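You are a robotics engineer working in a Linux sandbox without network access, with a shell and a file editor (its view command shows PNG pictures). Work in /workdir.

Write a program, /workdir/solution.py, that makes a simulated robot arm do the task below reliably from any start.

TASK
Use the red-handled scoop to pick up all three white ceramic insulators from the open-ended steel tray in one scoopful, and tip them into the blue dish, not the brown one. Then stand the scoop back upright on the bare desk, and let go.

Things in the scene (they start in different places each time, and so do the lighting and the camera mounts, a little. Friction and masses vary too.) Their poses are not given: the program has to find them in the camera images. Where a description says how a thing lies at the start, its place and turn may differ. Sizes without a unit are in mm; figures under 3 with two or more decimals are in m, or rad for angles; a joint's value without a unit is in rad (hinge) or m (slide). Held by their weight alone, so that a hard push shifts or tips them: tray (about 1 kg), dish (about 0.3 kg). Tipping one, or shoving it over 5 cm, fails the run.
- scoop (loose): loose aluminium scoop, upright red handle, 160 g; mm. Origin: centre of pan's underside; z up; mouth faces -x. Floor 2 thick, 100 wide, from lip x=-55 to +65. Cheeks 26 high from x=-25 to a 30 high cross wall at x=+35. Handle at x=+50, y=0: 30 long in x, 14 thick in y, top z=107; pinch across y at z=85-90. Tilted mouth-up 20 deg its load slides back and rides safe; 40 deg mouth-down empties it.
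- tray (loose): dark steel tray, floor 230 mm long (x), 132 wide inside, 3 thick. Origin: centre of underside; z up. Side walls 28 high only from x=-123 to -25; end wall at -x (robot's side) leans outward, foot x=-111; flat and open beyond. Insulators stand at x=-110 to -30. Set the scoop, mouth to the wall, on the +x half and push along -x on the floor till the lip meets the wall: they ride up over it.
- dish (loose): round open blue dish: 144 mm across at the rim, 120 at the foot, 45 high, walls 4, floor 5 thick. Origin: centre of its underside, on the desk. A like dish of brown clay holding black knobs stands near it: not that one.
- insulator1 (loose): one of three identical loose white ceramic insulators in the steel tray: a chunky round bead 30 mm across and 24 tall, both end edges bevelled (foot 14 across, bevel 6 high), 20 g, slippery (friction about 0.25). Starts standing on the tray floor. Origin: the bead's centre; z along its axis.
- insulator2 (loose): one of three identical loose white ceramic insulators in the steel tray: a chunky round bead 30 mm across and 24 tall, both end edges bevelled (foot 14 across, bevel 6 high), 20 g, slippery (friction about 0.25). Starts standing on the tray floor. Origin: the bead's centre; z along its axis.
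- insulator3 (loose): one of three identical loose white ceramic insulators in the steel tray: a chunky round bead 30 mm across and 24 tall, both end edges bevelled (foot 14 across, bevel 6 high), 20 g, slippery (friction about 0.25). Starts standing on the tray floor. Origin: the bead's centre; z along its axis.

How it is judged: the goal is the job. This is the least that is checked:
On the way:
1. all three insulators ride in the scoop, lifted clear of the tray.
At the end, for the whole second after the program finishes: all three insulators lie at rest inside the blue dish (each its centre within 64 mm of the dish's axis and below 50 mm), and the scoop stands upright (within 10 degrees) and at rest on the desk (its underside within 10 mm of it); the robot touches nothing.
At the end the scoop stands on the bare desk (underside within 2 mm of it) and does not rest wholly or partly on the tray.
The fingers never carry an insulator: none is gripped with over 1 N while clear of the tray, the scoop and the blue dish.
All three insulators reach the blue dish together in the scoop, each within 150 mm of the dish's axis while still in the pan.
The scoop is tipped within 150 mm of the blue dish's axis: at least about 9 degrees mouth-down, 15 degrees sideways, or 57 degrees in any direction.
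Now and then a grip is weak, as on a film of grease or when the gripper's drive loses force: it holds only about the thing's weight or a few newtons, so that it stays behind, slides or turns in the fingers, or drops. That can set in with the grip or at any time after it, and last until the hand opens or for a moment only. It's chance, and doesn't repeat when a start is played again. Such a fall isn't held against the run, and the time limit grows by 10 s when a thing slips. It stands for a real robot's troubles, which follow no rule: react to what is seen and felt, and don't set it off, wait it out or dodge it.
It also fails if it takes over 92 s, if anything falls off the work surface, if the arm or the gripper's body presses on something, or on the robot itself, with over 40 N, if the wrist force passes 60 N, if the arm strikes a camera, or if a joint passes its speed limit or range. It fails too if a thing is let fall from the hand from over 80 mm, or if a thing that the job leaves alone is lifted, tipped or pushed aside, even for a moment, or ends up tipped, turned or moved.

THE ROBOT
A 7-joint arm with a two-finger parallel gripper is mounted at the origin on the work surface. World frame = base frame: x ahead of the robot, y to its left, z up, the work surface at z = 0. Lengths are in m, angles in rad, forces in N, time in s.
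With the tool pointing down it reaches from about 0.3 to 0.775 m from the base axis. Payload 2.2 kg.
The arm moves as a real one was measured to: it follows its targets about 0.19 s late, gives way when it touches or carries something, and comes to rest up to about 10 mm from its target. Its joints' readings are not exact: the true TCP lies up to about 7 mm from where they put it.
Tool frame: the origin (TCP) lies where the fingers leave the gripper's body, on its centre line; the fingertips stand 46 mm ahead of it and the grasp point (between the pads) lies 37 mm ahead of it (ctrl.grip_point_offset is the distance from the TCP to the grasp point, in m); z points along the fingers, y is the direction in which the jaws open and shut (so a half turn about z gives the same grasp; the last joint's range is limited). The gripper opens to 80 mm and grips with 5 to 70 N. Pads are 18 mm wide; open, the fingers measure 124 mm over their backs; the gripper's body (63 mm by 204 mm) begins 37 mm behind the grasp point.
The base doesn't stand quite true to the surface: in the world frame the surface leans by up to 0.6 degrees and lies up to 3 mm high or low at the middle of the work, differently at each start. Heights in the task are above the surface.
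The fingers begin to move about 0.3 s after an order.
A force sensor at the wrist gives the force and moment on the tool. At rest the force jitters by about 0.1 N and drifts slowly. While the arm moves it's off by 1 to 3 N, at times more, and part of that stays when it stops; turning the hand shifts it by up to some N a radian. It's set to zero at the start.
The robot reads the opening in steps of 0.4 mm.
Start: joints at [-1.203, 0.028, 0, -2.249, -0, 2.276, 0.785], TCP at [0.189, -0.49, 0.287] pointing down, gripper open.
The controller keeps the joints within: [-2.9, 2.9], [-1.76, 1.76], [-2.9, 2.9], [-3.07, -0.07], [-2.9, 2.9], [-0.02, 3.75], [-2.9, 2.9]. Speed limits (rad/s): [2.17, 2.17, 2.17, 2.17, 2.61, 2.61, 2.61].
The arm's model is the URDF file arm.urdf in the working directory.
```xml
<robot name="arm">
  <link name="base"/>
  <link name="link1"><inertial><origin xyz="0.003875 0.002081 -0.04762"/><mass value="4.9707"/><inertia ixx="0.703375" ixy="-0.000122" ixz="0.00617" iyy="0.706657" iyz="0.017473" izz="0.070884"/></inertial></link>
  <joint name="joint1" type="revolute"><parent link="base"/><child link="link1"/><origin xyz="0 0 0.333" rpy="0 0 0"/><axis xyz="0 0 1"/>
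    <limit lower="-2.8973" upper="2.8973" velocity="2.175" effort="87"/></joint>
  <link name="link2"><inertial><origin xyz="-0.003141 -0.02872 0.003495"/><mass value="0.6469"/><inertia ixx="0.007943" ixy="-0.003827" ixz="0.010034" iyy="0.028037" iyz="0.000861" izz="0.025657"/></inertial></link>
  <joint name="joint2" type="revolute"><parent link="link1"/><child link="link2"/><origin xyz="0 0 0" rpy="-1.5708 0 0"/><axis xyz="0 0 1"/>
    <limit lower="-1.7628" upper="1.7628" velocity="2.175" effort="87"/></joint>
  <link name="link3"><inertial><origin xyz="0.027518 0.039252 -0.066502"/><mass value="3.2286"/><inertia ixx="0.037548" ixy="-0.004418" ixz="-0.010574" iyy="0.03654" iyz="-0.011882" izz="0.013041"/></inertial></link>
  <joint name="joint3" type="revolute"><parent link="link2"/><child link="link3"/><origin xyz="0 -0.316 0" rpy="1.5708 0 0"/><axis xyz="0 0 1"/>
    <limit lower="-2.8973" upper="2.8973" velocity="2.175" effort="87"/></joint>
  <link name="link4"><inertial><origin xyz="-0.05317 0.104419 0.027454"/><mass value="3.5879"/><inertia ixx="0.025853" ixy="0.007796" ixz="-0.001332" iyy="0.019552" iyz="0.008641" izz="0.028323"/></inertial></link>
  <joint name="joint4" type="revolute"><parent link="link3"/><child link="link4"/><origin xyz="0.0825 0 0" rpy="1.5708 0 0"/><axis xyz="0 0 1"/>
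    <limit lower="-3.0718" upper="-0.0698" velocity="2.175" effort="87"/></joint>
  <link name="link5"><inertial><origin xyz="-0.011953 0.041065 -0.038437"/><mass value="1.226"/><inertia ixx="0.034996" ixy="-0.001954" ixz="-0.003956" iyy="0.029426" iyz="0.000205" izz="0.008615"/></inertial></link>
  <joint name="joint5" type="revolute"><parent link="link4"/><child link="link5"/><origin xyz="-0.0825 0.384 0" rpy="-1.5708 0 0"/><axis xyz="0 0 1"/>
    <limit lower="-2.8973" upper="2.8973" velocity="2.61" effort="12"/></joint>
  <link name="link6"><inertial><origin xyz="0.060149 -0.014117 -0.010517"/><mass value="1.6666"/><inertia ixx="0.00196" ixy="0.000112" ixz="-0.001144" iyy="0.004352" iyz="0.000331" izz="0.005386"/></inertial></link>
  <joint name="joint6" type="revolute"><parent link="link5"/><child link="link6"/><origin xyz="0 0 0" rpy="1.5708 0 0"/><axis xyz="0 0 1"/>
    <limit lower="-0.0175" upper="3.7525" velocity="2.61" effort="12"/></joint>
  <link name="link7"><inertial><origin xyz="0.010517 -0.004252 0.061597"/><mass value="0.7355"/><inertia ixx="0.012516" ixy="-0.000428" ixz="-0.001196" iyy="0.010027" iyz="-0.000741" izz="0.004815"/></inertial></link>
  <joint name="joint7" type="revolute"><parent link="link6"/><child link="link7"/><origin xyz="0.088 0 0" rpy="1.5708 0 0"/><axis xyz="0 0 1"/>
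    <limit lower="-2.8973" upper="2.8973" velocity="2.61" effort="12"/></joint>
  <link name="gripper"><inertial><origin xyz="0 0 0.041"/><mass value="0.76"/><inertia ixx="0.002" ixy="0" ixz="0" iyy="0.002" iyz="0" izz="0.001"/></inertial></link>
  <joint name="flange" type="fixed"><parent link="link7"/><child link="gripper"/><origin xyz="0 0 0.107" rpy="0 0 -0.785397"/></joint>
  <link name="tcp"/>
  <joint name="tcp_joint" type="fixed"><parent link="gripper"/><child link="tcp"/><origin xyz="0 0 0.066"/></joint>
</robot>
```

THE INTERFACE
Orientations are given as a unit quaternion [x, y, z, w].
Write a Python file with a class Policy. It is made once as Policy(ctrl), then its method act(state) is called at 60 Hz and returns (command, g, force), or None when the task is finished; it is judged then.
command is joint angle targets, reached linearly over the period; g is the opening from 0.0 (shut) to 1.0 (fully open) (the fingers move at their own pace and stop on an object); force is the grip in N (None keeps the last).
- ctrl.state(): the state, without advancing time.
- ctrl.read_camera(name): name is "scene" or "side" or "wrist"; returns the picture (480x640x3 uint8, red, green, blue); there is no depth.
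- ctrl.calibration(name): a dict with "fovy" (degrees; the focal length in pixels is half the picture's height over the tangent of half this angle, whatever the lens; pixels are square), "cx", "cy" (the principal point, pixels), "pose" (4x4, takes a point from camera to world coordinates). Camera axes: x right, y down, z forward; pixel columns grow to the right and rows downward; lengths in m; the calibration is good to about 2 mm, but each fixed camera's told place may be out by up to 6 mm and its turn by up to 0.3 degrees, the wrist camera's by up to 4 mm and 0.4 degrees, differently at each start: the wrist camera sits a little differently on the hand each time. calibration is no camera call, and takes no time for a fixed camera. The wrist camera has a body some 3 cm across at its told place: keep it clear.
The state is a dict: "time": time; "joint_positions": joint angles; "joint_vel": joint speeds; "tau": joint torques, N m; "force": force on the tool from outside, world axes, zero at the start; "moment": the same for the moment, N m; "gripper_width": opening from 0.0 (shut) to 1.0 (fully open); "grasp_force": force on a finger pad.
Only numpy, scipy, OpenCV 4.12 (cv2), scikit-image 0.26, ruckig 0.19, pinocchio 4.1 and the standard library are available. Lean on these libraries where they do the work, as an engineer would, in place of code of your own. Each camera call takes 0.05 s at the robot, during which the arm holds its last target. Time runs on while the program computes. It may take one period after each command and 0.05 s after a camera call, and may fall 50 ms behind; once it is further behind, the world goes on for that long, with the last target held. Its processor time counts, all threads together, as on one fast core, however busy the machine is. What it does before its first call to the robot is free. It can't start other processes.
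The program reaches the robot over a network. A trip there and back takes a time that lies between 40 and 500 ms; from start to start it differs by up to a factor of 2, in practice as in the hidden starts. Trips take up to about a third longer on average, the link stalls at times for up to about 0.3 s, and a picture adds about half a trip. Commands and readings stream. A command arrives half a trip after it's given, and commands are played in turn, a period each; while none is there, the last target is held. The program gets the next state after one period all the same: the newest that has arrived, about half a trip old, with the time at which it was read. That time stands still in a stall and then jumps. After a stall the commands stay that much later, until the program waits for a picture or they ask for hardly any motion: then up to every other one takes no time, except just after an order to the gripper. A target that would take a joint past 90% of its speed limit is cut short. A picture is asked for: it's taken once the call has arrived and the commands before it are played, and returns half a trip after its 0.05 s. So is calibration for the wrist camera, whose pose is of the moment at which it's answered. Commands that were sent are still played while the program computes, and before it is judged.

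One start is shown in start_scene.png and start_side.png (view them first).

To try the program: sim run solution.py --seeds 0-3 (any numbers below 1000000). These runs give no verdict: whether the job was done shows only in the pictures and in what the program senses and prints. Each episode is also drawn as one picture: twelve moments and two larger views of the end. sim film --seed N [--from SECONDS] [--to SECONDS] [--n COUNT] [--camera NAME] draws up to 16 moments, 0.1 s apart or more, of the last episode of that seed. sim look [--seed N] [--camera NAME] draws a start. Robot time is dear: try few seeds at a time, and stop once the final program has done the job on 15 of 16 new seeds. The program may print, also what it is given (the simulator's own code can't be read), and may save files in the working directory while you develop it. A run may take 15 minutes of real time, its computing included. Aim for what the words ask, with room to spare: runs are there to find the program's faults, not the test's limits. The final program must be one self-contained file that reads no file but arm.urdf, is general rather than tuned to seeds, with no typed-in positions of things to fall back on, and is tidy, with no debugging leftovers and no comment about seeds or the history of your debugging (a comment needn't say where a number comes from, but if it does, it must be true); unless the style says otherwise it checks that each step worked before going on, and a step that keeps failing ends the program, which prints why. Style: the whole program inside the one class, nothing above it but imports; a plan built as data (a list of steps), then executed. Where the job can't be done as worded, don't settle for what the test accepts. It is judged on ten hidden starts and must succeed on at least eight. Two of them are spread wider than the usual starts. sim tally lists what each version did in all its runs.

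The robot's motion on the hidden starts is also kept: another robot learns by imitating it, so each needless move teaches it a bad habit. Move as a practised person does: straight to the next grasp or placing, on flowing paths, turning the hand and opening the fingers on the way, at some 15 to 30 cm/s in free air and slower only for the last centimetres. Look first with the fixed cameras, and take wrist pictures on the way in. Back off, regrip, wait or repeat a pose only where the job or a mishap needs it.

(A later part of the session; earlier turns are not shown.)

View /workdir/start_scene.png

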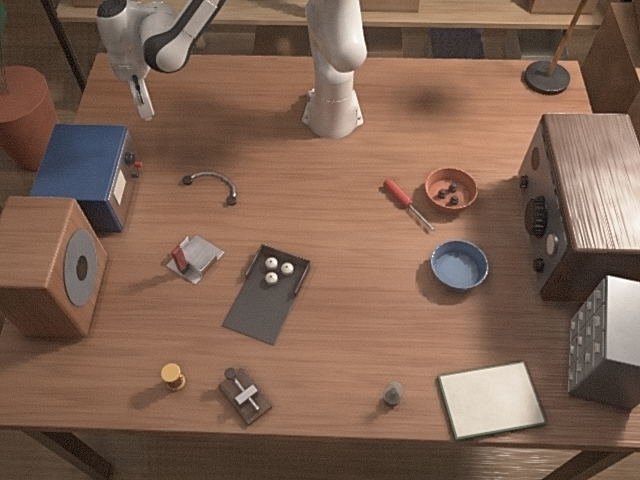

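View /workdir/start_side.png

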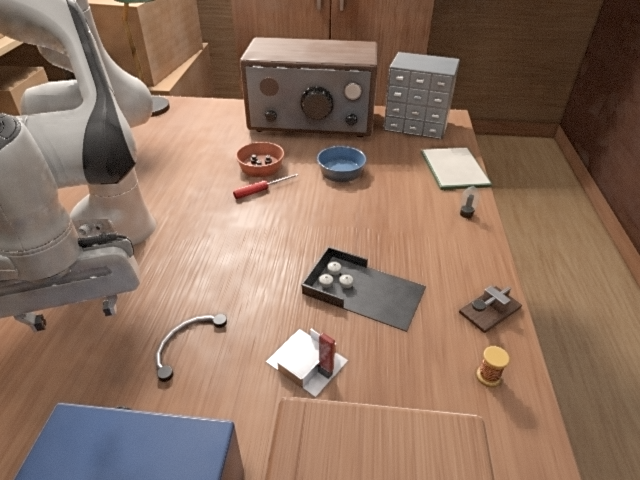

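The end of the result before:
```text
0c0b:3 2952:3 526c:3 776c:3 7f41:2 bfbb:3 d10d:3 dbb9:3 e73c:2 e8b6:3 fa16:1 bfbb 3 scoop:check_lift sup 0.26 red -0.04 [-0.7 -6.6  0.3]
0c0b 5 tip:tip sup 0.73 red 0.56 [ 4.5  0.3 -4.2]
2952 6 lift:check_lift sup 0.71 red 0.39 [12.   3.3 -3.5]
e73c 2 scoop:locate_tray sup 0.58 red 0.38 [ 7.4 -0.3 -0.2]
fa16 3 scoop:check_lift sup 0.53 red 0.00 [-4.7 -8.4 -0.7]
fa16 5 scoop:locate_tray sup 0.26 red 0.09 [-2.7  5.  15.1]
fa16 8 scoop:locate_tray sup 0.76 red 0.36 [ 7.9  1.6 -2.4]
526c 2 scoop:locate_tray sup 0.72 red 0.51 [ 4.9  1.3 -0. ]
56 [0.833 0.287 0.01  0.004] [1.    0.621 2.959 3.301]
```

```bash
cd /workdir; wc solution.py; sed -n 1,470p solution.py
```

```bash
cd /workdir; sed -n 470,1000p solution.py; cat dev/mk.py
```

```text
  882  4952 46276 solution.py
from collections import Counter, deque
from types import SimpleNamespace

import cv2
import numpy as np
import pinocchio as pin
import ruckig
from scipy.spatial import KDTree
from scipy.spatial.transform import Rotation


class Policy:
    """Scoops three insulators from the tray, tips them into the blue dish, stands the scoop up.

    A pose is (x, y, z, yaw, pitch, roll); positive pitch is mouth-up. All motion is planned as
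    the pose of the scoop: before the grasp, the pose at which the hand would be holding it.
    """

    class Mishap(Exception):
        """A step did not work; `remedy` names the stages that put it right (none: give up)."""

        def __init__(self, reason, *remedy):
            super().__init__(reason)
            self.remedy = remedy

    DT = 1 / 60
    RETRIES = 4
    JOB = ("pick", "scoop", "carry", "tip", "stand", "confirm", "count")
    REGRIP = ("let go", "search", "resume")

    # Geometry in the things' own frames, m.
    LIP = np.array([-0.055, 0, 0])
    PINCH = np.array([0.05, 0, 0.087])
    TRAY_FLOOR = 0.003
    TRAY_WALL = -0.111
    BEAD_RADIUS = 0.015

    # The lip's x and z, and the pitch, relative to the place named.
    OVER_LANE = (0, 0.038, np.radians(-2.5))
    LIFTED = (0, 0.110, np.radians(23))
    OVER_DISH = (0.016, 0.084, np.radians(10))
    TIPPED = (0.016, 0.047, np.radians(-42))
    TRAVEL_HEIGHT = 0.072
    LOOK_HEIGHT = 0.06

    SPEED, ACCELERATION, JERK = 0.27, 0.8, 5.0
    CREEP = 0.018
    JOINT_SPEED = 1.15
    GRIP_FORCE = 70.0
    OPENING = 0.6

    # The arm's servo and drives, fitted to its logged torques (SI units).
    JOINT_STIFFNESS = np.diag([40, 30, 50, 25, 35, 25, 10])
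    JOINT_DAMPING = np.diag([5.0, 7.0, 6.0, 5.5, 3.5, 1.9, 1.2])
    FLANGE_STIFFNESS = np.diag([400, 400, 400, 15, 15, 15])
    FLANGE_DAMPING = np.diag([35, 35, 35, 1.9, 1.9, 1.9])
    FRICTION = np.array([0.62, 0.98, 0.5, 0.74, 0.8, 0.7, 0.33])
    TORQUE_BIAS = np.array([0.08, 0.3, 0.25, -0.5, 0.15, -0.22, 0])
    ROTOR_INERTIA = np.array([0.13, 0.17, 0.19, 0.2, 0.06, 0.03, 0.05])
    SCOOP_WEIGHT = 1.6

    def __init__(self, ctrl):
        cv2.setNumThreads(1)
        self.ctrl = ctrl
        self.model = pin.buildModelFromUrdf("arm.urdf")
        self.data = self.model.createData()
        self.tcp_id = self.model.getFrameId("tcp")
        self.flange_id = self.model.getFrameId("gripper")
        self.model.gravity.setZero()
        self.q_min = self.model.lowerPositionLimit + 0.08
        self.q_max = self.model.upperPositionLimit - 0.08
        self.q_max[3] = -0.55  # short of the straight elbow

        mm = self.points
        self.scoop_floor = mm((-55, 65), (-50, 50), (2,))
        self.scoop_pan = mm((-25, 37), (-50, 50), (0, 30))
        self.scoop_handle = np.r_[mm((37, 64), (-5, 5), (22, 105)), mm((39, 62), (-6, 6), (22, 104))]
        self.tray_floor = mm((-115, 115), (-70, 70), (3,))
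        self.tray_walls = mm((-123, -25), (-70, 70), (0, 31))
        self.dish_body = np.r_[self.ring(72, 45), self.ring(60, 0)]

        self.places = {}
        self.registered = set()
        self.legs = []
        self.pace = 1.0
        self.velocity, self.sliding = np.zeros(7), np.zeros(7)
        self.wrenches = deque(maxlen=45)
        self.opening = 1.0
        self.holding = self.loaded = self.poured = False
        self.run = self.execute()

    def act(self, state):
        self.sense(state)
        return next(self.run, None)

    def sense(self, state):
        self.state = state
        self.wrenches.append(np.r_[state["force"], state["moment"]])

    # ------------------------------------------------------------------ the plan

    def build_plan(self, names):
        """The named stages as one list of steps (stage, action, arguments)."""
        lip, up, dig = self.LIP[0], self.TRAVEL_HEIGHT, self.OVER_LANE[2]
        stages = {
            "pick": [
                (self.go, dict(place="scoop", at=(lip, self.LOOK_HEIGHT, 0), opening=self.OPENING)),
                (self.locate_scoop, {}),
                (self.go, dict(place="scoop", at=(lip, 0, 0), speed=0.15, blend=0.35)),
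                (self.grasp, {}),
            ],
            "scoop": [
                (self.rise, dict(height=up, blend=0.4)),
                (self.go, dict(place="lane", at=(0, up, dig), blend=0.45)),
                (self.go, dict(place="lane", at=self.OVER_LANE)),
                (self.locate_tray, {}),
                (self.land, {}),
                (self.push, {}),
                (self.go, dict(place="wall", at=self.LIFTED, speed=0.13)),
                (self.check_lift, {}),
            ],
            "carry": [
                (self.go, dict(place="dish", at=self.OVER_DISH, speed=0.24)),
                (self.check_tray_empty, {}),
            ],
            "tip": [
                (self.go, dict(place="dish", at=self.TIPPED, speed=0.15)),
                (self.check_tip, {}),
            ],
            "stand": [
                (self.rise, dict(height=up, blend=0.55)),
                (self.go, dict(place="rest", at=(lip, up, 0), blend=0.4)),
                (self.lower, dict(place="rest", speed=0.15)),
                (self.release, {}),
                (self.rise, dict(height=self.LOOK_HEIGHT)),
            ],
            "confirm": [(self.check_scoop_stands, {})],
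            "count": [(self.check_dish, {})],
            # The stages below are used only after a mishap.
            "put down": [(self.carry_to_refuge, {}), (self.lower, dict(place="refuge", speed=0.08))],
            "let go": [(self.release, {}), (self.clear_handle, {})],
            "step aside": [
                (self.rise, dict(height=0.12, blend=0.3)),
                (self.go, dict(place="rest", at=(lip, 0.12, 0))),
            ],
            "search": [(self.search_scoop, {})],
            "lift": [
                (self.go, dict(place="scoop", at=(lip, *self.LIFTED[1:]), speed=0.13)),
                (self.check_lift, {}),
            ],
        }
        if names[-1] == "resume":
            names = names[:-1] + (self.job_from("confirm") if self.poured else self.job_from_pick())
        return [(name, *step) for name in names for step in stages[name]]

    def job_from(self, stage):
        return self.JOB[self.JOB.index(stage):]

    def job_from_pick(self):
        """The stages that are left if the scoop has to be picked up now."""
        if self.poured:
            return "pick", *self.job_from("stand")
        return ("pick", "lift", *self.job_from("carry")) if self.loaded else self.JOB

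    def execute(self):
        failures = Counter()
        try:
            self.survey()
        except self.Mishap as mishap:
            print(f"Stopped: {mishap}.")
            return
        plan = deque(self.build_plan(self.JOB))
        while plan:
            self.stage, action, arguments = plan.popleft()
            try:
                yield from action(**arguments)
            except self.Mishap as mishap:
                yield from self.brake()
                failures[self.stage] += 1
                if not mishap.remedy or failures[self.stage] > self.RETRIES:
                    print(f"Stopped in stage '{self.stage}': {mishap}.")
                    return
                print(f"Stage '{self.stage}': {mishap}; recovering.")
                plan = deque(self.build_plan(mishap.remedy))
        print("Done: three insulators are in the blue dish and the scoop stands on the desk.")

    def survey(self):
        """Finds everything with the scene camera, and chooses how to hold and where to pour."""
        self.cameras = {name: self.ctrl.calibration(name) for name in ("scene", "side", "wrist")}
        self.q = np.array(self.state["joint_positions"])
        self.mount = np.linalg.inv(self.forward(self.q)) @ self.cameras["wrist"]["pose"]
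        view = self.first_view = self.capture("scene")
        scoop, dish = self.find_scoop(view), self.find_dish(view)
        tray, beads = self.find_tray(view)
        for name, pose in (("scoop", scoop), ("tray with three insulators", tray), ("blue dish", dish)):
            if pose is None:
                raise self.Mishap(f"the {name} is not to be seen")
        self.seen = dict(scoop=scoop, tray=tray, dish=dish)
        self.places.update(scoop=scoop, tray=tray)

        # The hindmost insulator wedges the other two apart: centre the lane on the row they form.
        middle = beads[np.argmax(beads[:, 0]), 1]
        row = np.r_[beads[:, 1], middle - 2 * self.BEAD_RADIUS, middle + 2 * self.BEAD_RADIUS]
        self.lay_lane(beads[:, 0].max(), np.clip((row.min() + row.max()) / 2, -0.007, 0.007))

        self.lean, dish[3] = self.choose_lean_and_pour(tray, dish)
        self.map_bare_desk(view)
        self.seen["rest"] = self.bare_spot(dish, self.desk.unhiding)
        self.offset = np.zeros(6)
        self.hand = self.nominal_hand(self.lean)
        self.goal = self.pose_of(self.forward(self.q) @ np.linalg.inv(self.hand))

    def register(self, name, pose):
        """Takes over a pose measured with the wrist camera.

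        The first one of each thing also tells how the scene camera's places lie for the arm."""
        if name not in self.registered:
            self.registered.add(name)
            self.offset = np.r_[pose[:3] - self.seen[name][:3], 0, 0, 0]
            self.places.update({other: seen + self.offset for other, seen in self.seen.items()})
        self.places[name] = pose
        self.lay_lane(*self.lane)

    def lay_lane(self, last_bead, shift):
        """The two ends of the lip's run along the tray."""
        self.lane = last_bead, shift
        self.places["lane"] = self.shifted(self.places["tray"], (last_bead + self.BEAD_RADIUS + 0.014, shift, 0))
        self.places["wall"] = self.shifted(self.places["tray"], (self.TRAY_WALL, shift, 0))

    def choose_lean_and_pour(self, tray, dish):
        """The hand's lean on the handle and the pouring direction that suit the arm best."""
        best = (np.inf, 0, 0)
        landed = self.lip_pose(self.places["lane"], self.OVER_LANE)
        lifted = self.lip_pose(self.places["wall"], self.LIFTED)
        for lean in (0, 0.15, 0.3):
            if best[0] < 12 * lean + 1.5:
                break
            hand = self.nominal_hand(lean)
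            q_landed = self.inverse(self.frame(landed) @ hand, np.array([0, 0.7, 0, -1.5, 0, 2.2, 0.8]), 10)
            q_lifted = self.inverse(self.frame(lifted) @ hand, q_landed, 5)
            for yaw in np.arctan2(dish[1], dish[0]) - np.radians(np.arange(0, 101, 12.5)):
                turned = np.r_[dish[:3], yaw, 0, 0]
                over, tipped = self.lip_pose(turned, self.OVER_DISH), self.lip_pose(turned, self.TIPPED)
                path, overhang = [q_landed, q_lifted], 0
                for pose in np.r_[np.linspace(lifted, over, 6)[1:], np.linspace(over, tipped, 6)[1:]]:
                    tcp = self.frame(pose) @ hand
                    path.append(self.inverse(tcp, path[-1], 3))
                    side = np.sign(dish[1] - tray[1])
                    overhang = max(overhang, side * (tcp[1, 3] - dish[1]) + np.abs(tcp[1, :2]) @ (0.032, 0.102))
                margin = np.minimum(path - self.q_min, self.q_max - path).min(0)
                cost = (np.sum(np.diff(path[1:], axis=0) ** 2) + 40 * np.maximum(0.25 - margin, 0).sum()
                        + 100 * max(overhang - 0.11, 0) + 12 * lean)
                best = min(best, (cost, lean, yaw))
        return best[1:]

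    # ------------------------------------------------------------------ the steps

    def go(self, place, at, opening=None, **motion):
        if opening is not None:
            self.opening = opening
        return (yield from self.move(self.lip_pose(self.places[place], at), **motion))

    def rise(self, height, **motion):
        """Straight up to a height over the desk, levelling the scoop on the way."""
        yield from self.move(np.r_[self.goal[:2], self.offset[2] + height, self.goal[3], 0, 0], **motion)

    def locate_scoop(self):
        yield from self.settle()
        scoop = self.find_scoop(self.capture("wrist"), self.places["scoop"][2], leaning=bool(self.registered))
        if scoop is None:
            raise self.Mishap("the scoop is not under the hand", "search", "resume")
        self.register("scoop", scoop)
        self.rehang(self.nominal_hand(self.lean))
        off = self.pose_of(np.linalg.inv(self.frame(scoop)) @ self.frame(self.goal))
        if np.hypot(off[0], off[1]) > 0.03 or np.abs(off[3:]).max() > 0.25 or off[2] < 0.04:
            raise self.Mishap("the hand is not squarely over the scoop", *self.job_from_pick())

    def grasp(self):
        self.opening = 0.0
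        yield from self.wait(1.8, until=self.grip_is_firm)
        if not (self.grip_is_firm() and 0.011 < self.width() < 0.017):
            raise self.Mishap("the handle is not firmly between the fingers", *self.REGRIP)
        # The pads centre and square the handle; only its place and pitch between them are free.
        held = self.pose_of(np.linalg.inv(self.frame(self.places["scoop"])) @ self.measured_frame())
        self.rehang(self.frame(held * (1, 0, 1, 0, 1, 0)) @ self.hand)
        self.holding = True

    def locate_tray(self):
        yield from self.settle()
        view = self.capture("wrist")
        self.check_hold(view)
        scoop = view.tcp @ np.linalg.inv(self.hand)
        view.covers += [self.apply(scoop, part) for part in (self.scoop_floor, self.scoop_pan, self.scoop_handle)]
        fits = [self.fit_tray(view, self.shifted(self.places["tray"], (x, 0, 0)),
                              (0.01, 0.01, 0.003, 0.03, 1e-4, 1e-4), (28, 12, 5, 3)) for x in (0, -0.015, 0.015)]
        tray, support = max(fits, key=lambda fit: fit[1])
        if support < 0.6:
            raise self.Mishap("the tray is not under the scoop", *self.job_from("scoop"))
        self.register("tray", tray)

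    def land(self):
        """Sets the lip on the tray floor behind the insulators."""
        self.unloaded = self.wrench()

        def touching():
            change = self.wrench() - self.unloaded
            return self.lip_at("lane")[2] < self.TRAY_FLOOR + 0.007 and (change[2] > 2.0 or change[4] > 0.15)

        yield from self.go("lane", (0, self.TRAY_FLOOR + 0.003, self.OVER_LANE[2]), speed=0.1, blend=0.2)
        if not (yield from self.creep((0, 0, -0.02), touching)):
            raise self.Mishap("the lip did not meet the tray floor", *self.REGRIP)

    def push(self):
        """Slides the lip along the floor, pressing lightly, until it meets the end wall."""
        end = self.lip_pose(self.places["wall"], (0, self.lip_at("lane")[2] - 0.006, self.OVER_LANE[2]))
        moments = []

        def press():
            excess = self.wrench()[2] - self.unloaded[2] - 2.5
            self.goal[2] = np.clip(self.goal[2] + 0.002 * excess * self.DT, end[2] - 0.005, end[2] + 0.004)
            moments.append(self.wrench()[4])

        def at_wall():
            return self.lip_at("wall")[0] < 0.008 and self.wrench()[4] < sliding - 0.3

        yield from self.move(end, speed=0.07, blend=0.15, until=press)
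        sliding = np.median(moments[len(moments) // 2:])
        if not (yield from self.creep(-0.02 * self.frame(self.places["wall"])[:3, 0], at_wall)):
            raise self.Mishap("the lip did not meet the end wall", *self.REGRIP)

    def check_lift(self):
        yield from self.settle()
        self.check_hold(self.capture("wrist"))
        self.loaded = True

    def check_tray_empty(self):
        yield from self.wait(self.DT)
        view = self.capture("scene")
        view.covers.append(self.apply(self.measured_frame(), self.points((-70, 80), (-65, 65), (-5, 45))))
        beads = self.apply(np.linalg.inv(self.frame(self.seen["tray"])), self.find_beads(view, 0.45))
        beads = beads[(beads[:, 0] > -0.115) & (beads[:, 0] < 0.08) & (np.abs(beads[:, 1]) < 0.06)]
        if len(beads):
            self.loaded = False
            self.lay_lane(max(self.lane[0], beads[:, 0].max()), np.clip(beads[:, 1].mean(), -0.011, 0.011))
            raise self.Mishap("an insulator is still in the tray", *self.job_from("scoop"))

    def check_tip(self):
        """The pan empties while the hold is checked."""
        yield from self.settle()
        self.poured = True
        self.check_hold(self.capture("wrist"))

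    def lower(self, place, speed):
        """Lowers the scoop until the surface bears it."""
        unloaded = self.wrench(45)[2]

        def borne():
            height = self.lip_at(place)[2]  # well below zero once weak fingers slide down the handle
            return height < -0.008 or self.wrench()[2] > unloaded + (2 if height < 0.01 else 4)

        if not ((yield from self.go(place, (self.LIP[0], 0.007, 0), speed=speed, blend=0.15, until=borne))
                or (yield from self.creep((0, 0, -0.025), borne))):
            raise self.Mishap("the scoop did not come to bear on the surface", *self.REGRIP)
        self.places["scoop"] = self.places[place]

    def release(self):
        """Opens the fingers, and takes the pressure off the surface meanwhile."""
        self.holding = False
        self.opening = self.OPENING
        relieved = max(self.goal[2], self.pose_of(self.measured_frame())[2] - 0.001)
        yield from self.move(np.r_[self.goal[:2], min(relieved, self.goal[2] + 0.01), self.goal[3:]])
        if not (yield from self.wait(2.0, until=lambda: self.width() > 0.02)):
            raise self.Mishap("the fingers do not open")

    def check_scoop_stands(self):
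        yield from self.settle()
        scoop = self.places["scoop"]
        if np.linalg.norm(scoop[:2] - self.goal[:2]) < 0.03:
            scoop = self.find_scoop(self.capture("wrist"), scoop[2], leaning=True)
            if scoop is None:
                raise self.Mishap("the scoop is not where it was put", "search", "resume")
        self.places["scoop"] = scoop
        if np.abs(scoop[4:]).max() > 0.1 or not self.is_bare(scoop):
            raise self.Mishap("the scoop does not stand on the bare desk", *self.job_from_pick())

    def check_dish(self):
        yield from self.wait(self.DT)
        view = self.capture("scene")
        count = self.count_in_dish(view)
        if count < 3:
            rim = self.project(view, self.apply(self.frame(self.seen["dish"]), self.ring(50, 45)))
            if self.sample(self.hidden(view, view.covers), rim[None]).any():
                raise self.Mishap("the arm hides the blue dish", "step aside", "count")
            raise self.Mishap(f"{count} insulators are to be seen in the blue dish, not three")

    def is_bare(self, scoop):
        """Whether there is nothing but bare desk under a scoop at this pose."""
        floor = self.apply(self.frame(scoop - self.offset), self.points((-55, 5, 65), (-50, 0, 50), (0,)))
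        return self.desk.clearance[self.desk.tree.query(floor[:, :2])[1]].min() > 0.005

    def check_hold(self, view):
        """Measures where the scoop sits in the hand, and fails if it has slipped."""
        expected = self.pose_of(view.tcp @ np.linalg.inv(self.hand))
        scoop, support = self.fit_scoop(view, expected, (0.004, 0.004, 0.004, 0.01, 0.003, 0.003), (24, 10, 4, 3))
        moved = (np.linalg.inv(self.frame(expected)) @ self.frame(scoop))[:3, 3]
        # The handle's red must end where the fit says; unlike the floor's edge, that shows in any glare.
        ends = self.project(view, self.apply(self.frame(scoop), self.points((64,), (-2, 0, 2), (12, 32))))
        below, above = self.sample(view.red, ends.reshape(3, 2, 2)).mean(0)
        if support < 0.35 or above - below < 0.15 or np.hypot(moved[0], moved[2]) > 0.005 or abs(moved[1]) > 0.007:
            raise self.Mishap("the scoop has slipped in the fingers", "put down", *self.REGRIP)
        self.rehang(np.linalg.inv(self.frame(scoop)) @ view.tcp)

    def carry_to_refuge(self):
        """Brings a slipping scoop over the nearest flat place: the bare desk or the tray's open half."""
        here = np.r_[self.goal[:2], self.offset[2], self.goal[3], 0, 0]
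        lane = self.shifted(self.places["lane"], (-self.LIP[0], 0, self.TRAY_FLOOR))
        if self.is_bare(here) or self.lip_at("scoop")[2] < 0.01:
            self.places["refuge"] = here
            return
        if not self.poured and np.linalg.norm(lane[:2] - here[:2]) < 0.15:
            refuge, height = lane, self.goal[2]
            self.loaded = False  # whatever spills into the tray is gathered by scooping again
        else:
            refuge = self.places["rest"] if self.poured else self.bare_spot(here - self.offset) + self.offset
            height = refuge[2] + self.TRAVEL_HEIGHT + 0.025  # room for a dangling lip
        self.places["refuge"], pitch = refuge, max(self.goal[4], 0)
        yield from self.move(np.r_[self.goal[:2], height, self.goal[3], pitch, 0], blend=0.3)
        yield from self.move(np.r_[refuge[:2], height, refuge[3], pitch, 0], blend=0.2)

    def clear_handle(self):
        yield from self.rise(max(self.LOOK_HEIGHT, self.goal[2] - self.offset[2] + 0.01))

    def search_scoop(self):
        """Looks for a scoop that has left the hand with every camera, then again from higher up."""
        for height in (None, 0.2):
            if height:
                yield from self.rise(height)
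            yield from self.settle()
            for name in ("wrist", "side", "scene"):
                close = name == "wrist"
                scoop = self.find_scoop(self.capture(name), self.offset[2] if close else 0, leaning=True)
                if scoop is not None:
                    self.places["scoop"] = scoop if close else scoop + self.offset
                    height = self.places["scoop"][2] - self.offset[2] + self.LOOK_HEIGHT
                    if height > self.goal[2] - self.offset[2] + 0.01:
                        yield from self.rise(height)
                    return
        raise self.Mishap("the scoop is not to be seen standing anywhere")

    # ------------------------------------------------------------------ motion

    def move(self, goal, speed=SPEED, blend=0.0, until=None):
        """Starts a straight leg and plays it until `blend` seconds are left; the next leg overlaps it.

        Returns True if `until` stopped it."""
        delta = goal - self.goal
        hand_travel = (self.frame(goal) - self.frame(self.goal)) @ self.hand[:, 3]
        length = max(np.linalg.norm(delta[:3]), np.linalg.norm(hand_travel), 0.2 * np.linalg.norm(delta[3:]), 1e-4)
        limits = ruckig.InputParameter(1)
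        limits.target_position = [length]
        limits.max_velocity, limits.max_acceleration, limits.max_jerk = [speed], [self.ACCELERATION], [self.JERK]
        leg = SimpleNamespace(direction=delta / length, length=length, profile=ruckig.Trajectory(1), time=0.0)
        ruckig.Ruckig(1).calculate(limits, leg.profile)
        self.legs.append(leg)
        self.goal = np.array(goal)
        while leg.time < leg.profile.duration - blend:
            yield self.advance()
            self.watch()
            if until and until():
                self.goal, self.legs = self.pose, []
```

```text
                self.goal, self.legs = self.pose, []
                return True
        return False

    def creep(self, offset, until):
        """A slow guarded move; True if the contact was felt."""
        return ((yield from self.move(self.goal + np.r_[offset, 0, 0, 0], self.CREEP, until=until))
                or (yield from self.wait(0.4, until)))

    def wait(self, seconds, until=None):
        for _ in range(round(seconds / self.DT)):
            yield self.advance()
            self.watch()
            if until and until():
                return True
        return False

    def settle(self):
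        """Lets the arm catch up with its target, so that a picture's pose is known."""
        yield from self.wait(0.15)

    def brake(self):
        while self.legs:
            self.pace -= self.DT / 0.2
            yield self.advance()
            if self.pace < 0.1:
                self.goal, self.legs = self.pose, []
        self.pace = 1.0

    def advance(self):
        """One period along the running legs, as a command to the robot."""
        self.pose = self.goal.copy()
        for leg in self.legs:
            leg.time += self.pace * self.DT
            done = leg.profile.at_time(min(leg.time, leg.profile.duration))[0][0]
            self.pose -= leg.direction * (leg.length - done)
        self.legs = [leg for leg in self.legs if leg.time < leg.profile.duration]
        q = self.inverse(self.frame(self.pose) @ self.hand, self.q, 2)
        step, self.q = q - self.q, q
        haste = np.abs(step).max() / (self.JOINT_SPEED * self.DT)
        self.pace = min(1.0, self.pace * np.clip(1 + 0.15 * (1 - haste), 0.9, 1.03))
        return q + self.lead(step), self.opening, self.GRIP_FORCE

    def lead(self, step):
        """How far the soft servo's target must run ahead to supply the torque that the step needs."""
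        acceleration = np.clip(0.6 * (step / self.DT - self.velocity) / self.DT, -6, 6)
        self.velocity = self.velocity + acceleration * self.DT
        self.sliding = np.clip(self.sliding + np.clip(step / 0.001, -0.3, 0.3), -1, 1)
        jacobian = pin.computeFrameJacobian(self.model, self.data, self.q, self.flange_id, pin.LOCAL_WORLD_ALIGNED)
        torque = (pin.rnea(self.model, self.data, self.q, self.velocity, acceleration)
                  + self.ROTOR_INERTIA * acceleration + self.FRICTION * self.sliding + self.TORQUE_BIAS
                  + (self.JOINT_DAMPING + jacobian.T @ self.FLANGE_DAMPING @ jacobian) @ self.velocity
                  + self.holding * self.SCOOP_WEIGHT * jacobian[2])
        return np.linalg.solve(self.JOINT_STIFFNESS + jacobian.T @ self.FLANGE_STIFFNESS @ jacobian, torque)

    def watch(self):
        if np.linalg.norm(self.wrench()[:3]) > 25:
            raise self.Mishap("the hand has run into something")
        if self.holding and self.width() < 0.008:
            raise self.Mishap("the scoop has dropped", *self.REGRIP)
        if self.holding and not self.grip_is_firm() and self.stage not in ("tip", "stand", "put down"):
            raise self.Mishap("the grip has weakened", "put down", *self.REGRIP)

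    def grip_is_firm(self):
        return self.state["grasp_force"] > 0.4 * self.GRIP_FORCE

    def rehang(self, hand):
        """Changes the TCP's place in the scoop's frame without moving the arm."""
        self.goal = self.pose_of(self.frame(self.goal) @ self.hand @ np.linalg.inv(hand))
        self.hand = hand

    def nominal_hand(self, lean):
        """The TCP in the scoop's frame, for a hand that leans towards the mouth."""
        hand = self.frame([0, 0, 0, 0, -lean, np.pi])
        hand[:3, 3] = self.PINCH - self.ctrl.grip_point_offset * hand[:3, 2]
        return hand

    def width(self):
        return 0.08 * self.state["gripper_width"]

    def wrench(self, samples=5):
        """Median of the latest force and moment readings, in level axes turned with the scoop."""
        wrench = np.median(list(self.wrenches)[-samples:], axis=0)
        return (wrench.reshape(2, 3) @ pin.rpy.rpyToMatrix(0, 0, self.goal[3])).ravel()

    def measured_frame(self):
        return self.forward(self.state["joint_positions"]) @ np.linalg.inv(self.hand)

    def lip_at(self, place):
        """Where the joint readings put the lip, in the frame of a place."""
        return self.apply(np.linalg.inv(self.frame(self.places[place])) @ self.measured_frame(), self.LIP)

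    def forward(self, q):
        pin.framesForwardKinematics(self.model, self.data, np.asarray(q))
        return self.data.oMf[self.tcp_id].homogeneous

    def inverse(self, tcp, q, iterations):
        """Least-squares IK that swings the elbow to keep the wrist off its singularity and limits."""
        centring = np.array([0, 0, 0.25, 0, 1, 0, 0])
        easy = np.array([np.pi] * 5 + [3.3, 1.1])
        for _ in range(iterations):
            now = self.forward(q)
            error = np.concatenate([tcp[:3, 3] - now[:3, 3], pin.log3(tcp[:3, :3] @ now[:3, :3].T)])
            jacobian = pin.computeFrameJacobian(self.model, self.data, q, self.tcp_id, pin.LOCAL_WORLD_ALIGNED)
            strain = np.maximum(q - easy, 0)
            step = np.linalg.solve(3e4 * jacobian.T @ jacobian + np.diag(1 + centring + (strain > 0)),
                                   3e4 * jacobian.T @ error - centring * q - 0.8 * strain)
            q = np.clip(q + step / max(1, 2 * np.abs(step).max()), self.q_min, self.q_max)
        return q

    # ------------------------------------------------------------------ geometry

    @staticmethod
    def frame(pose):
        return pin.SE3(pin.rpy.rpyToMatrix(pose[5], pose[4], pose[3]), np.array(pose[:3], float)).homogeneous

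    @staticmethod
    def pose_of(frame):
        return np.r_[frame[:3, 3], pin.rpy.matrixToRpy(frame[:3, :3])[::-1]]

    @staticmethod
    def apply(frame, points):
        return points @ frame[:3, :3].T + frame[:3, 3]

    def shifted(self, pose, offset):
        return np.r_[self.apply(self.frame(pose), np.array(offset)), pose[3:]]

    def lip_pose(self, place, at):
        """The scoop's pose with its lip at (x, z) of a place and with the given pitch."""
        lip = self.shifted(place, (at[0], 0, at[1]))
        lip[4] += at[2]
        return self.shifted(lip, -self.LIP)

    @staticmethod
    def points(xs, ys, zs):
        """All combinations of the coordinates, from mm to m."""
        return np.stack(np.meshgrid(xs, ys, zs, indexing="ij"), axis=-1).reshape(-1, 3) / 1000

    @staticmethod
    def ring(radius, z):
        angles = np.linspace(0, 2 * np.pi, 24, endpoint=False)
        return np.c_[radius * np.cos(angles), radius * np.sin(angles), np.full(24, z)] / 1000

    # ------------------------------------------------------------------ vision

    def capture(self, name):
        """A picture as log-colour maps, which shadows hardly change, with its projection."""
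        image, camera = self.ctrl.read_camera(name), self.cameras[name]
        self.wrenches.clear()
        self.sense(self.ctrl.state())
        tcp = self.forward(self.state["joint_positions"])
        pose = tcp @ self.mount if name == "wrist" else camera["pose"]
        focal = image.shape[0] / 2 / np.tan(np.radians(camera["fovy"]) / 2)
        intrinsics = np.array([[focal, 0, camera["cx"]], [0, focal, camera["cy"]], [0, 0, 1]])
        r, g, b = cv2.split(cv2.log(cv2.GaussianBlur(image.astype(np.float32) + 8, (0, 0), 0.7)))
        return SimpleNamespace(name=name, tcp=tcp, projection=intrinsics @ np.linalg.inv(pose)[:3],
                               light=r, warm=r - b, red=r - 2 * g + b, dull=r - b - 0.5 * g,
                               covers=self.robot_solids(tcp, name == "wrist"))

    def robot_solids(self, tcp, fingers_only):
        """Convex solids around the parts of the robot that can hide things from a camera."""
        mm, gap = self.points, 500 * self.width()
        solids = [self.apply(tcp, mm((-12, 12), (side * gap, side * (gap + 25)), (0, 47))) for side in (-1, 1)]
        if fingers_only:
            return solids
        joint = mm(*[(-70, 70)] * 3)
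        elbow, wrist = (self.data.oMi[i].translation + joint for i in (4, 6))
        return solids + [np.r_[elbow, wrist], self.apply(tcp, mm((-45, 45), (-115, 115), (-75, 10))),
                         self.apply(tcp, mm((-60, 60), (-60, 60), (-250, -60)))]

    @staticmethod
    def project(view, points):
        pixels = points @ view.projection[:, :3].T + view.projection[:, 3]
        return pixels[..., :2] / pixels[..., 2:]

    @staticmethod
    def back_project(view, pixels, z):
        """Where the rays through the pixels meet the plane at height z."""
        plane = view.projection @ [[1, 0, 0], [0, 1, 0], [0, 0, z], [0, 0, 1]]
        xy = np.c_[pixels, np.ones(len(pixels))] @ np.linalg.inv(plane).T
        return np.c_[xy[:, :2] / xy[:, 2:], np.full(len(xy), z)]

    @staticmethod
    def sample(image, pixels):
        return cv2.remap(image, pixels.astype(np.float32), None, cv2.INTER_LINEAR, borderMode=cv2.BORDER_REPLICATE)

    def blobs(self, view, mask, z, least_area=1):
        """Centres of the mask's patches that lie within the arm's reach."""
        _, _, stats, centres = cv2.connectedComponentsWithStats(mask.astype(np.uint8))
        found = self.back_project(view, centres[1:][stats[1:, cv2.CC_STAT_AREA] >= least_area], z)
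        return found[(np.hypot(found[:, 0], found[:, 1]) < 0.85) & (found[:, 0] > 0.1)]

    @staticmethod
    def spots(image, size, contrast):
        """Mask of the centres of bright round spots of about the given radius in pixels."""
        spot = cv2.GaussianBlur(image, (0, 0), 0.45 * size) - cv2.blur(image, (int(2 * size) * 2 + 1,) * 2)
        return (spot == cv2.dilate(spot, np.ones((int(0.7 * size) * 2 + 1,) * 2))) & (spot > contrast)

    def search(self, view, seeds, anchor, turns, shifts, cues):
        """Tries poses that put the thing's `anchor` near a seed; returns the best and its score.

        A cue is (map, points on the thing, points beside it); it scores up to 1 where the map
        is higher beside the thing than on it, or, without such points, where it is negative."""
        if not len(seeds):
            return None, 0
        places = (seeds[:, None] + self.points(shifts, shifts, (0,))).reshape(-1, 3)
        rotations = Rotation.from_euler("ZYX", turns).as_matrix()
        origins = (places @ view.projection[:, :3].T + view.projection[:, 3]).astype(np.float32)

        def values(image, points):
            arms = ((points - anchor) @ rotations.transpose(0, 2, 1) @ view.projection[:, :3].T).reshape(-1, 3)
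            u, v, w = (np.add.outer(origins[:, i], arms[:, i].astype(np.float32)) for i in range(3))
            seen = cv2.remap(image, u / w, v / w, cv2.INTER_LINEAR, borderMode=cv2.BORDER_REPLICATE)
            return seen.reshape(len(places), len(rotations), -1)

        scores = 0
        for image, on, beside in cues:
            contrast = (0 if beside is None else values(image, beside)) - values(image, on)
            scores = scores + np.tanh(contrast / 0.2).mean(2)
        place, turn = np.unravel_index(np.argmax(scores), scores.shape)
        return np.r_[places[place] - rotations[turn] @ anchor, turns[turn]], scores[place, turn]

    def outline(self, view, frame, solid):
        """Points along a convex solid's outline in the picture, and their outward normals."""
        pixels = self.project(view, self.apply(frame, solid))
        corners = cv2.convexHull(pixels.astype(np.float32), returnPoints=False)[:, 0]
        sides = pixels[np.roll(corners, -1)] - pixels[corners]
        lengths = np.linalg.norm(sides, axis=1) + 1e-9
        counts = np.ceil(np.minimum(lengths, 900) / (6 if view.name == "wrist" else 3)).astype(int)
        side = np.repeat(np.arange(len(corners)), counts)
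        share = np.concatenate([(np.arange(n) + 0.5) / n for n in counts])[:, None]
        points = solid[corners[side]] * (1 - share) + solid[np.roll(corners, -1)[side]] * share
        return points, (sides[:, ::-1] * (1, -1) / lengths[:, None])[side]

    def hidden(self, view, solids, rim=2):
        """Mask of the pixels that the solids cover, and of the picture's border."""
        mask = np.full(view.warm.shape, 255, np.uint8)
        mask[2:-12, 2:-2] = 0
        for solid in solids:
            hull = cv2.convexHull(np.round(self.project(view, solid)).astype(np.int32))
            cv2.fillConvexPoly(mask, hull, 255)
            cv2.polylines(mask, [hull], True, 255, 4 * rim if view.name == "wrist" else rim)
        return mask

    def edges(self, view, frame, solid, image, covers, reach):
        """For each visible outline point, the line of the strongest outward rise of the map near it."""
        points, normals = self.outline(view, frame, solid)
        pixels = self.project(view, self.apply(frame, points))
        steps = np.arange(-reach - 1, reach + 1.1, 0.5)
        probes = pixels[:, None] + steps[:, None] * normals[:, None]
        profile = self.sample(image, probes)
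        clear = self.sample(self.hidden(view, view.covers + [self.apply(frame, c) for c in covers]), probes) == 0
        rise = (profile[:, 4:] - profile[:, :-4]) * clear[:, 2:-2]
        best = np.argmax(rise * (1 - 0.4 * (steps[2:-2] / reach) ** 2), axis=1)
        weights = np.clip(rise[np.arange(len(best)), best] / 0.1 - 0.3, 0, 1)
        lines = np.sum(pixels * normals, axis=1) + steps[2:-2][best]
        visible = clear[:, len(steps) // 2]
        return points[visible], normals[visible], lines[visible], weights[visible]

    def fit(self, view, pose, parts, spread, reaches):
        """Fits the outlines of parts (solid, map, solids hiding it) to the picture, from coarse to fine.

        Returns the pose and the share of the visible outline that lies on an edge."""
        start, change, prior = self.frame(pose), np.zeros(6), np.array(spread) ** -2.0
        for reach in reaches:
            found = [self.edges(view, start @ self.frame(change), *part, reach) for part in parts]
            points, normals, lines, weights = map(np.concatenate, zip(*found))
            if len(points) < 10:
                return pose, 0

            def misses(trial):
                return np.sum(self.project(view, self.apply(start @ self.frame(trial), points)) * normals, 1) - lines

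            miss, step = misses(change), np.zeros(6)
            jacobian = np.array([misses(change + nudge) - miss for nudge in 1e-5 * np.eye(6)]).T / 1e-5
            for scale in np.geomspace(2 * reach, max(reach / 2, 1), 5):
                robust = weights / (1 + ((miss + jacobian @ step) / scale) ** 2) ** 2 / 9
                step = -np.linalg.solve(jacobian.T @ (jacobian * robust[:, None]) + np.diag(prior),
                                        jacobian.T @ (robust * miss) + prior * change)
            change = change + step
        support = np.mean((np.abs(misses(change)) < 2.5) & (weights > 0.3))
        return self.pose_of(start @ self.frame(change)), support

    def fit_scoop(self, view, pose, spread, reaches):
        parts = [(self.scoop_floor, view.dull, [self.scoop_pan, self.scoop_handle]), (self.scoop_handle, -view.red, [])]
        return self.fit(view, pose, parts, spread, reaches)

    def fit_tray(self, view, pose, spread, reaches):
        return self.fit(view, pose, [(self.tray_floor, view.warm, [self.tray_walls])], spread, reaches)

    def fit_dish(self, view, pose, reaches):
        return self.fit(view, pose, [(self.dish_body, view.warm, [])], (0.02, 0.02, 1e-4, 1e-4, 1e-4, 1e-4), reaches)

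    def find_scoop(self, view, desk=0.0, leaning=False):
        """The scoop's pose, from its red handle and the outline of its floor.

        It is taken to stand flat at height `desk`, unless it may be `leaning` and that fits far better."""
        mm, close = self.points, view.name == "wrist"
        redness = view.red - np.median(view.red[::8, ::8]) - 0.12
        anchor = np.array([0.05, 0, 0.08 if close else 0.065])
        across, along = (-42, -25, 25, 42), (-46, -38, 46, 56)

        def cues(gap):
            on, beside = (np.r_[mm((-55 - out, 65 + out), across, (2,)), mm(along, (-50 - out, 50 + out), (2,))]
                          for out in (-gap, gap))
            return [(view.dull, on, beside), (-redness, mm((40, 60), (0,), (35, 55, 75, 100)), None)]

        def attempt(heights, tilts, free):
            seeds = np.concatenate([self.blobs(view, redness > 0.12, desk + anchor[2] + z, 300 if close else 12)
                                    for z in heights])
            turns = np.radians(1000 * mm(range(-180, 180, 6), tilts, tilts))
            pose, score = self.search(view, seeds, anchor, turns, (-8, -4, 0, 4, 8), cues(6))
            if score < 1.0:
                return None, 0
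            turns = pose[3:] + np.radians(1000 * mm(range(-12, 13, 2), np.divide(tilts, 3), np.divide(tilts, 3)))
            pose, _ = self.search(view, self.shifted(pose, anchor)[None, :3], anchor, turns, range(-6, 7, 2), cues(2.5))
            spread = (0.01, 0.01, 0.004 if close else 1e-4, 0.1, free, free)
            return self.fit_scoop(view, pose, spread, (8, 4, 3) if close else (3, 2))

        pose, support = attempt((0,), (0,), 1e-4)
        if leaning and support < 0.75:
            other, better = attempt((0.01, 0.03, 0.05), (-20, 0, 20), 0.15)
            if better > support + 0.15:
                pose, support = other, better
        if support < 0.55:
            return None
        handle = self.project(view, self.apply(self.frame(pose), self.scoop_handle))
        return pose if np.all((handle > 0) & (handle < view.warm.shape[::-1])) else None

    def find_beads(self, view, contrast):
        """Round white spots of a bead's size on a dark ground that are not part of the robot."""
        bright = cv2.blur(view.light, (7, 7)) > np.median(view.light[::8, ::8]) - 0.15
        return self.blobs(view, self.spots(view.light, 5.5, contrast) & bright & (view.warm < 0.3)
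                          & (self.hidden(view, view.covers) == 0), 0.02)

    def count_in_dish(self, view):
        """How many bead-sized discs it takes to cover what has turned white in the dish since the survey."""
        poses = self.seen["dish"], self.fit_dish(view, self.seen["dish"], (14, 6, 3))[0]
        was, rim = (self.project(view, self.apply(self.frame(pose), self.ring(66, 45))) for pose in poses)
        shift = np.c_[np.eye(2), (rim - was).mean(0)]
        light, warm = (cv2.warpAffine(image, shift, image.shape[::-1])
                       for image in (self.first_view.light, self.first_view.warm))
        inside = cv2.fillConvexPoly(np.zeros(light.shape, np.uint8), np.round(rim).astype(np.int32), 1) > 0
        white = (inside & (view.light > np.maximum(light + 0.3, np.median(light[inside]) + 0.15))
                 & (view.warm > warm + 0.05) & (self.hidden(view, view.covers) == 0))
        white = cv2.morphologyEx(white.astype(np.float32), cv2.MORPH_OPEN, np.ones((4, 4)))
        disc = cv2.getStructuringElement(cv2.MORPH_ELLIPSE, (11, 11)).astype(np.float32)
        for count in range(5):
            _, filled, _, centre = cv2.minMaxLoc(cv2.filter2D(white, -1, disc / disc.sum()))
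            if filled < 0.3:
                break
            cv2.circle(white, centre, 7, 0, -1)
        return count

    def find_tray(self, view):
        """The tray's pose and the three beads in it: the dark plate that runs out from them."""
        mm = self.points
        beads = self.find_beads(view, 0.25)
        near = np.linalg.norm(beads[:, None] - beads, axis=2) < 0.085
        seeds = np.unique([beads[group].mean(0) for group in near if group.sum() >= 3], axis=0)
        along, across = (-10, 30, 70, 100), (-50, -20, 20, 50)
        on = np.r_[mm(along, (-60, 60), (3,)), mm((106,), across, (3,))]
        beside = np.r_[mm(along, (-78, 78), (3,)), mm((124,), across, (3,))]
        turns = [(yaw, 0, 0) for yaw in np.radians(np.arange(-180, 180, 4))]
        pose, score = self.search(view, seeds, np.array([-0.072, 0, 0.02]), turns, range(-16, 17, 8),
                                  [(view.warm, on, beside)])
        if score < 0.4:
            return None, None
        pose, support = self.fit_tray(view, pose, (0.02, 0.02, 1e-4, 0.2, 1e-4, 1e-4), (5, 3, 2))
        beads = self.apply(np.linalg.inv(self.frame(pose)), beads)
        beads = beads[(np.abs(beads[:, 0] + 0.065) < 0.045) & (np.abs(beads[:, 1]) < 0.055)]
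        return (pose, beads) if support > 0.5 and len(beads) >= 3 else (None, None)

    def find_dish(self, view):
        """The bluest patch that has the dish's outline."""
        seeds = self.blobs(view, self.spots(-view.warm, 25, 0.15), 0.03)
        pose, score = self.search(view, seeds, np.array([0, 0, 0.03]), [(0, 0, 0)], range(-15, 16, 5),
                                  [(view.warm, self.ring(58, 40), self.ring(88, 35)),
                                   (view.warm - 0.1, self.ring(35, 20), None)])
        if score < 1.1:
            return None
        pose, support = self.fit_dish(view, pose, (5, 3, 2))
        return pose if support > 0.5 else None

    def map_bare_desk(self, view):
        """Maps the distance to the nearest thing that is not wood, and where the scoop may be stood."""
        scoop, dish = self.seen["scoop"], self.seen["dish"]
        xs, ys = np.arange(150, 850, 5), np.arange(-550, 550, 5)
        grid = self.points(xs, ys, (0,))
        pixels = self.project(view, grid).reshape(len(xs), len(ys), 2)
        warm, red = self.sample(view.warm, pixels), self.sample(view.red, pixels)
        bare = (np.abs(warm - np.median(warm)) < 0.17) & (np.abs(red - np.median(red)) < 0.1)
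        bare |= self.sample(self.hidden(view, [self.apply(self.frame(scoop), part) for part in (
            self.scoop_floor, self.scoop_pan, self.scoop_handle)], 4), pixels) > 0
        clearance = 0.005 * cv2.distanceTransform(bare.astype(np.uint8), cv2.DIST_L2, 5).ravel()
        radius = np.linalg.norm(grid, axis=1)
        usable = ((clearance > 0.105) & (radius > 0.4 + 0.25 * self.lean) & (radius < 0.66)
                  & ((grid[:, 1] - scoop[1]) * (grid[:, 1] - dish[1]) < 0))
        # At the last look the hand must not hide the dish from the scene camera.
        sight = self.cameras["scene"]["pose"][:3, 3] - dish[:3]
        unhiding = np.all([np.linalg.norm(grid[:, :2] + (0.04, 0) - dish[:2] - sight[:2] * z / sight[2], axis=1) > 0.19
                           for z in (0.2, 0.3, 0.45)], axis=0)
        self.desk = SimpleNamespace(points=grid, tree=KDTree(grid[:, :2]), clearance=clearance,
                                    usable=usable, unhiding=unhiding)

    def bare_spot(self, near, allowed=True):
        """The nearest pose for the scoop with bare desk all round; failing that, where it first stood."""
        spots = self.desk.points[self.desk.usable & allowed]
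        if not len(spots):
            return self.seen["scoop"].copy()
        spot = spots[np.argmin(np.linalg.norm(spots[:, :2] - near[:2], axis=1))]
        bearing = np.arctan2(spot[1], spot[0])
        return np.r_[spot, np.clip(near[3], bearing - 1.2, bearing + 1.2), 0, 0]
import sys
src=open('solution.py').read().replace('class Policy:','class Base:')
src+='''

import pickle,os,time,uuid
FAULT=%s
class Policy(Base):
    def __init__(s,c):
        super().__init__(c);s.log=[];s.pics=[];s.tag='';s.notes=[];s.t0=None;s.stage='';s.fault=None
        np.set_printoptions(precision=4,suppress=True,linewidth=200)
    def act(s,st):
        try: r=super().act(st)
        except Exception:
            import traceback;traceback.print_exc(file=__import__('sys').stdout);r=None
        if r is None:
            n='logs/r_%%s.pkl'%%uuid.uuid4().hex[:4];print(n,'lean',getattr(s,'lean',0),' | '.join(s.notes))
            pickle.dump((s.log,s.pics,dict(cal=s.cameras,X=s.mount,seen=getattr(s,'seen',None),places=s.places,lag=17)),open(n,'wb'))
            return r
        s.log.append(dict(st,tag=s.stage+':'+s.tag,ref=s.pose.copy(),q=s.q,cmd=r[0],now=s.pose_of(s.measured_frame())))
        return s.inject(r,st) if FAULT else r
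    def inject(s,r,st):
        if s.fault is None: s.fault=FAULT[int(abs(s.seen['scoop'][0])*1e6)%%len(FAULT)] if isinstance(FAULT,list) else FAULT;s.notes.append('FAULT %%s'%%(s.fault,))
        tag,delay,kind,dur=s.fault
        if s.t0 is None and s.log[-1]['tag']==tag: s.t0=st['time']+delay
        if s.t0 is not None and s.t0<=st['time']<s.t0+dur and r[1]==0:
            s.weak=True
            return (r[0],0.0,5.0) if kind!='drop' else (r[0],0.22,5.0)
        if r[1]>0 and s.t0 is not None and st['time']>s.t0: s.t0=-99
        return r
    def grip_is_firm(s):
        return True if s.fault and s.fault[2]=='grease' and s.holding else super().grip_is_firm()
    def build_plan(s,n):
        def wrap(a,k):
            def f(**k):
                s.tag=a.__name__+(' '+k['place'] if 'place' in k else '');return a(**k)
            return f
        return [(n,wrap(a,k),k) for n,a,k in super().build_plan(n)]
    def capture(s,name):
        c=s.ctrl;keep={}
        class W:
            def __getattr__(w,k): return getattr(c,k)
            def read_camera(w,n): keep['im']=c.read_camera(n);return keep['im']
        s.ctrl=W();v=super().capture(name);s.ctrl=c
        s.pics.append(dict(name=name,im=keep['im'],tag=s.stage+':'+s.tag,t=s.state['time'],st=s.state,hand=getattr(s,'hand',None),fits=[]))
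        return v
    def fit(s,view,pose,parts,*a):
        r=super().fit(view,pose,parts,*a);s.pics[-1]['fits'].append((r[0],[p[0] for p in parts]))
        if view.name=='wrist': s.notes.append('%%s%%d %%s %%.2f'%%(s.tag[:10],len(parts),np.round(1000*s.pose_of(np.linalg.inv(s.frame(pose))@s.frame(r[0]))[:4]).astype(int),r[1]))
        return r
'''%(sys.argv[2] if len(sys.argv)>2 else None)
open(sys.argv[1],'w').write(src)
```

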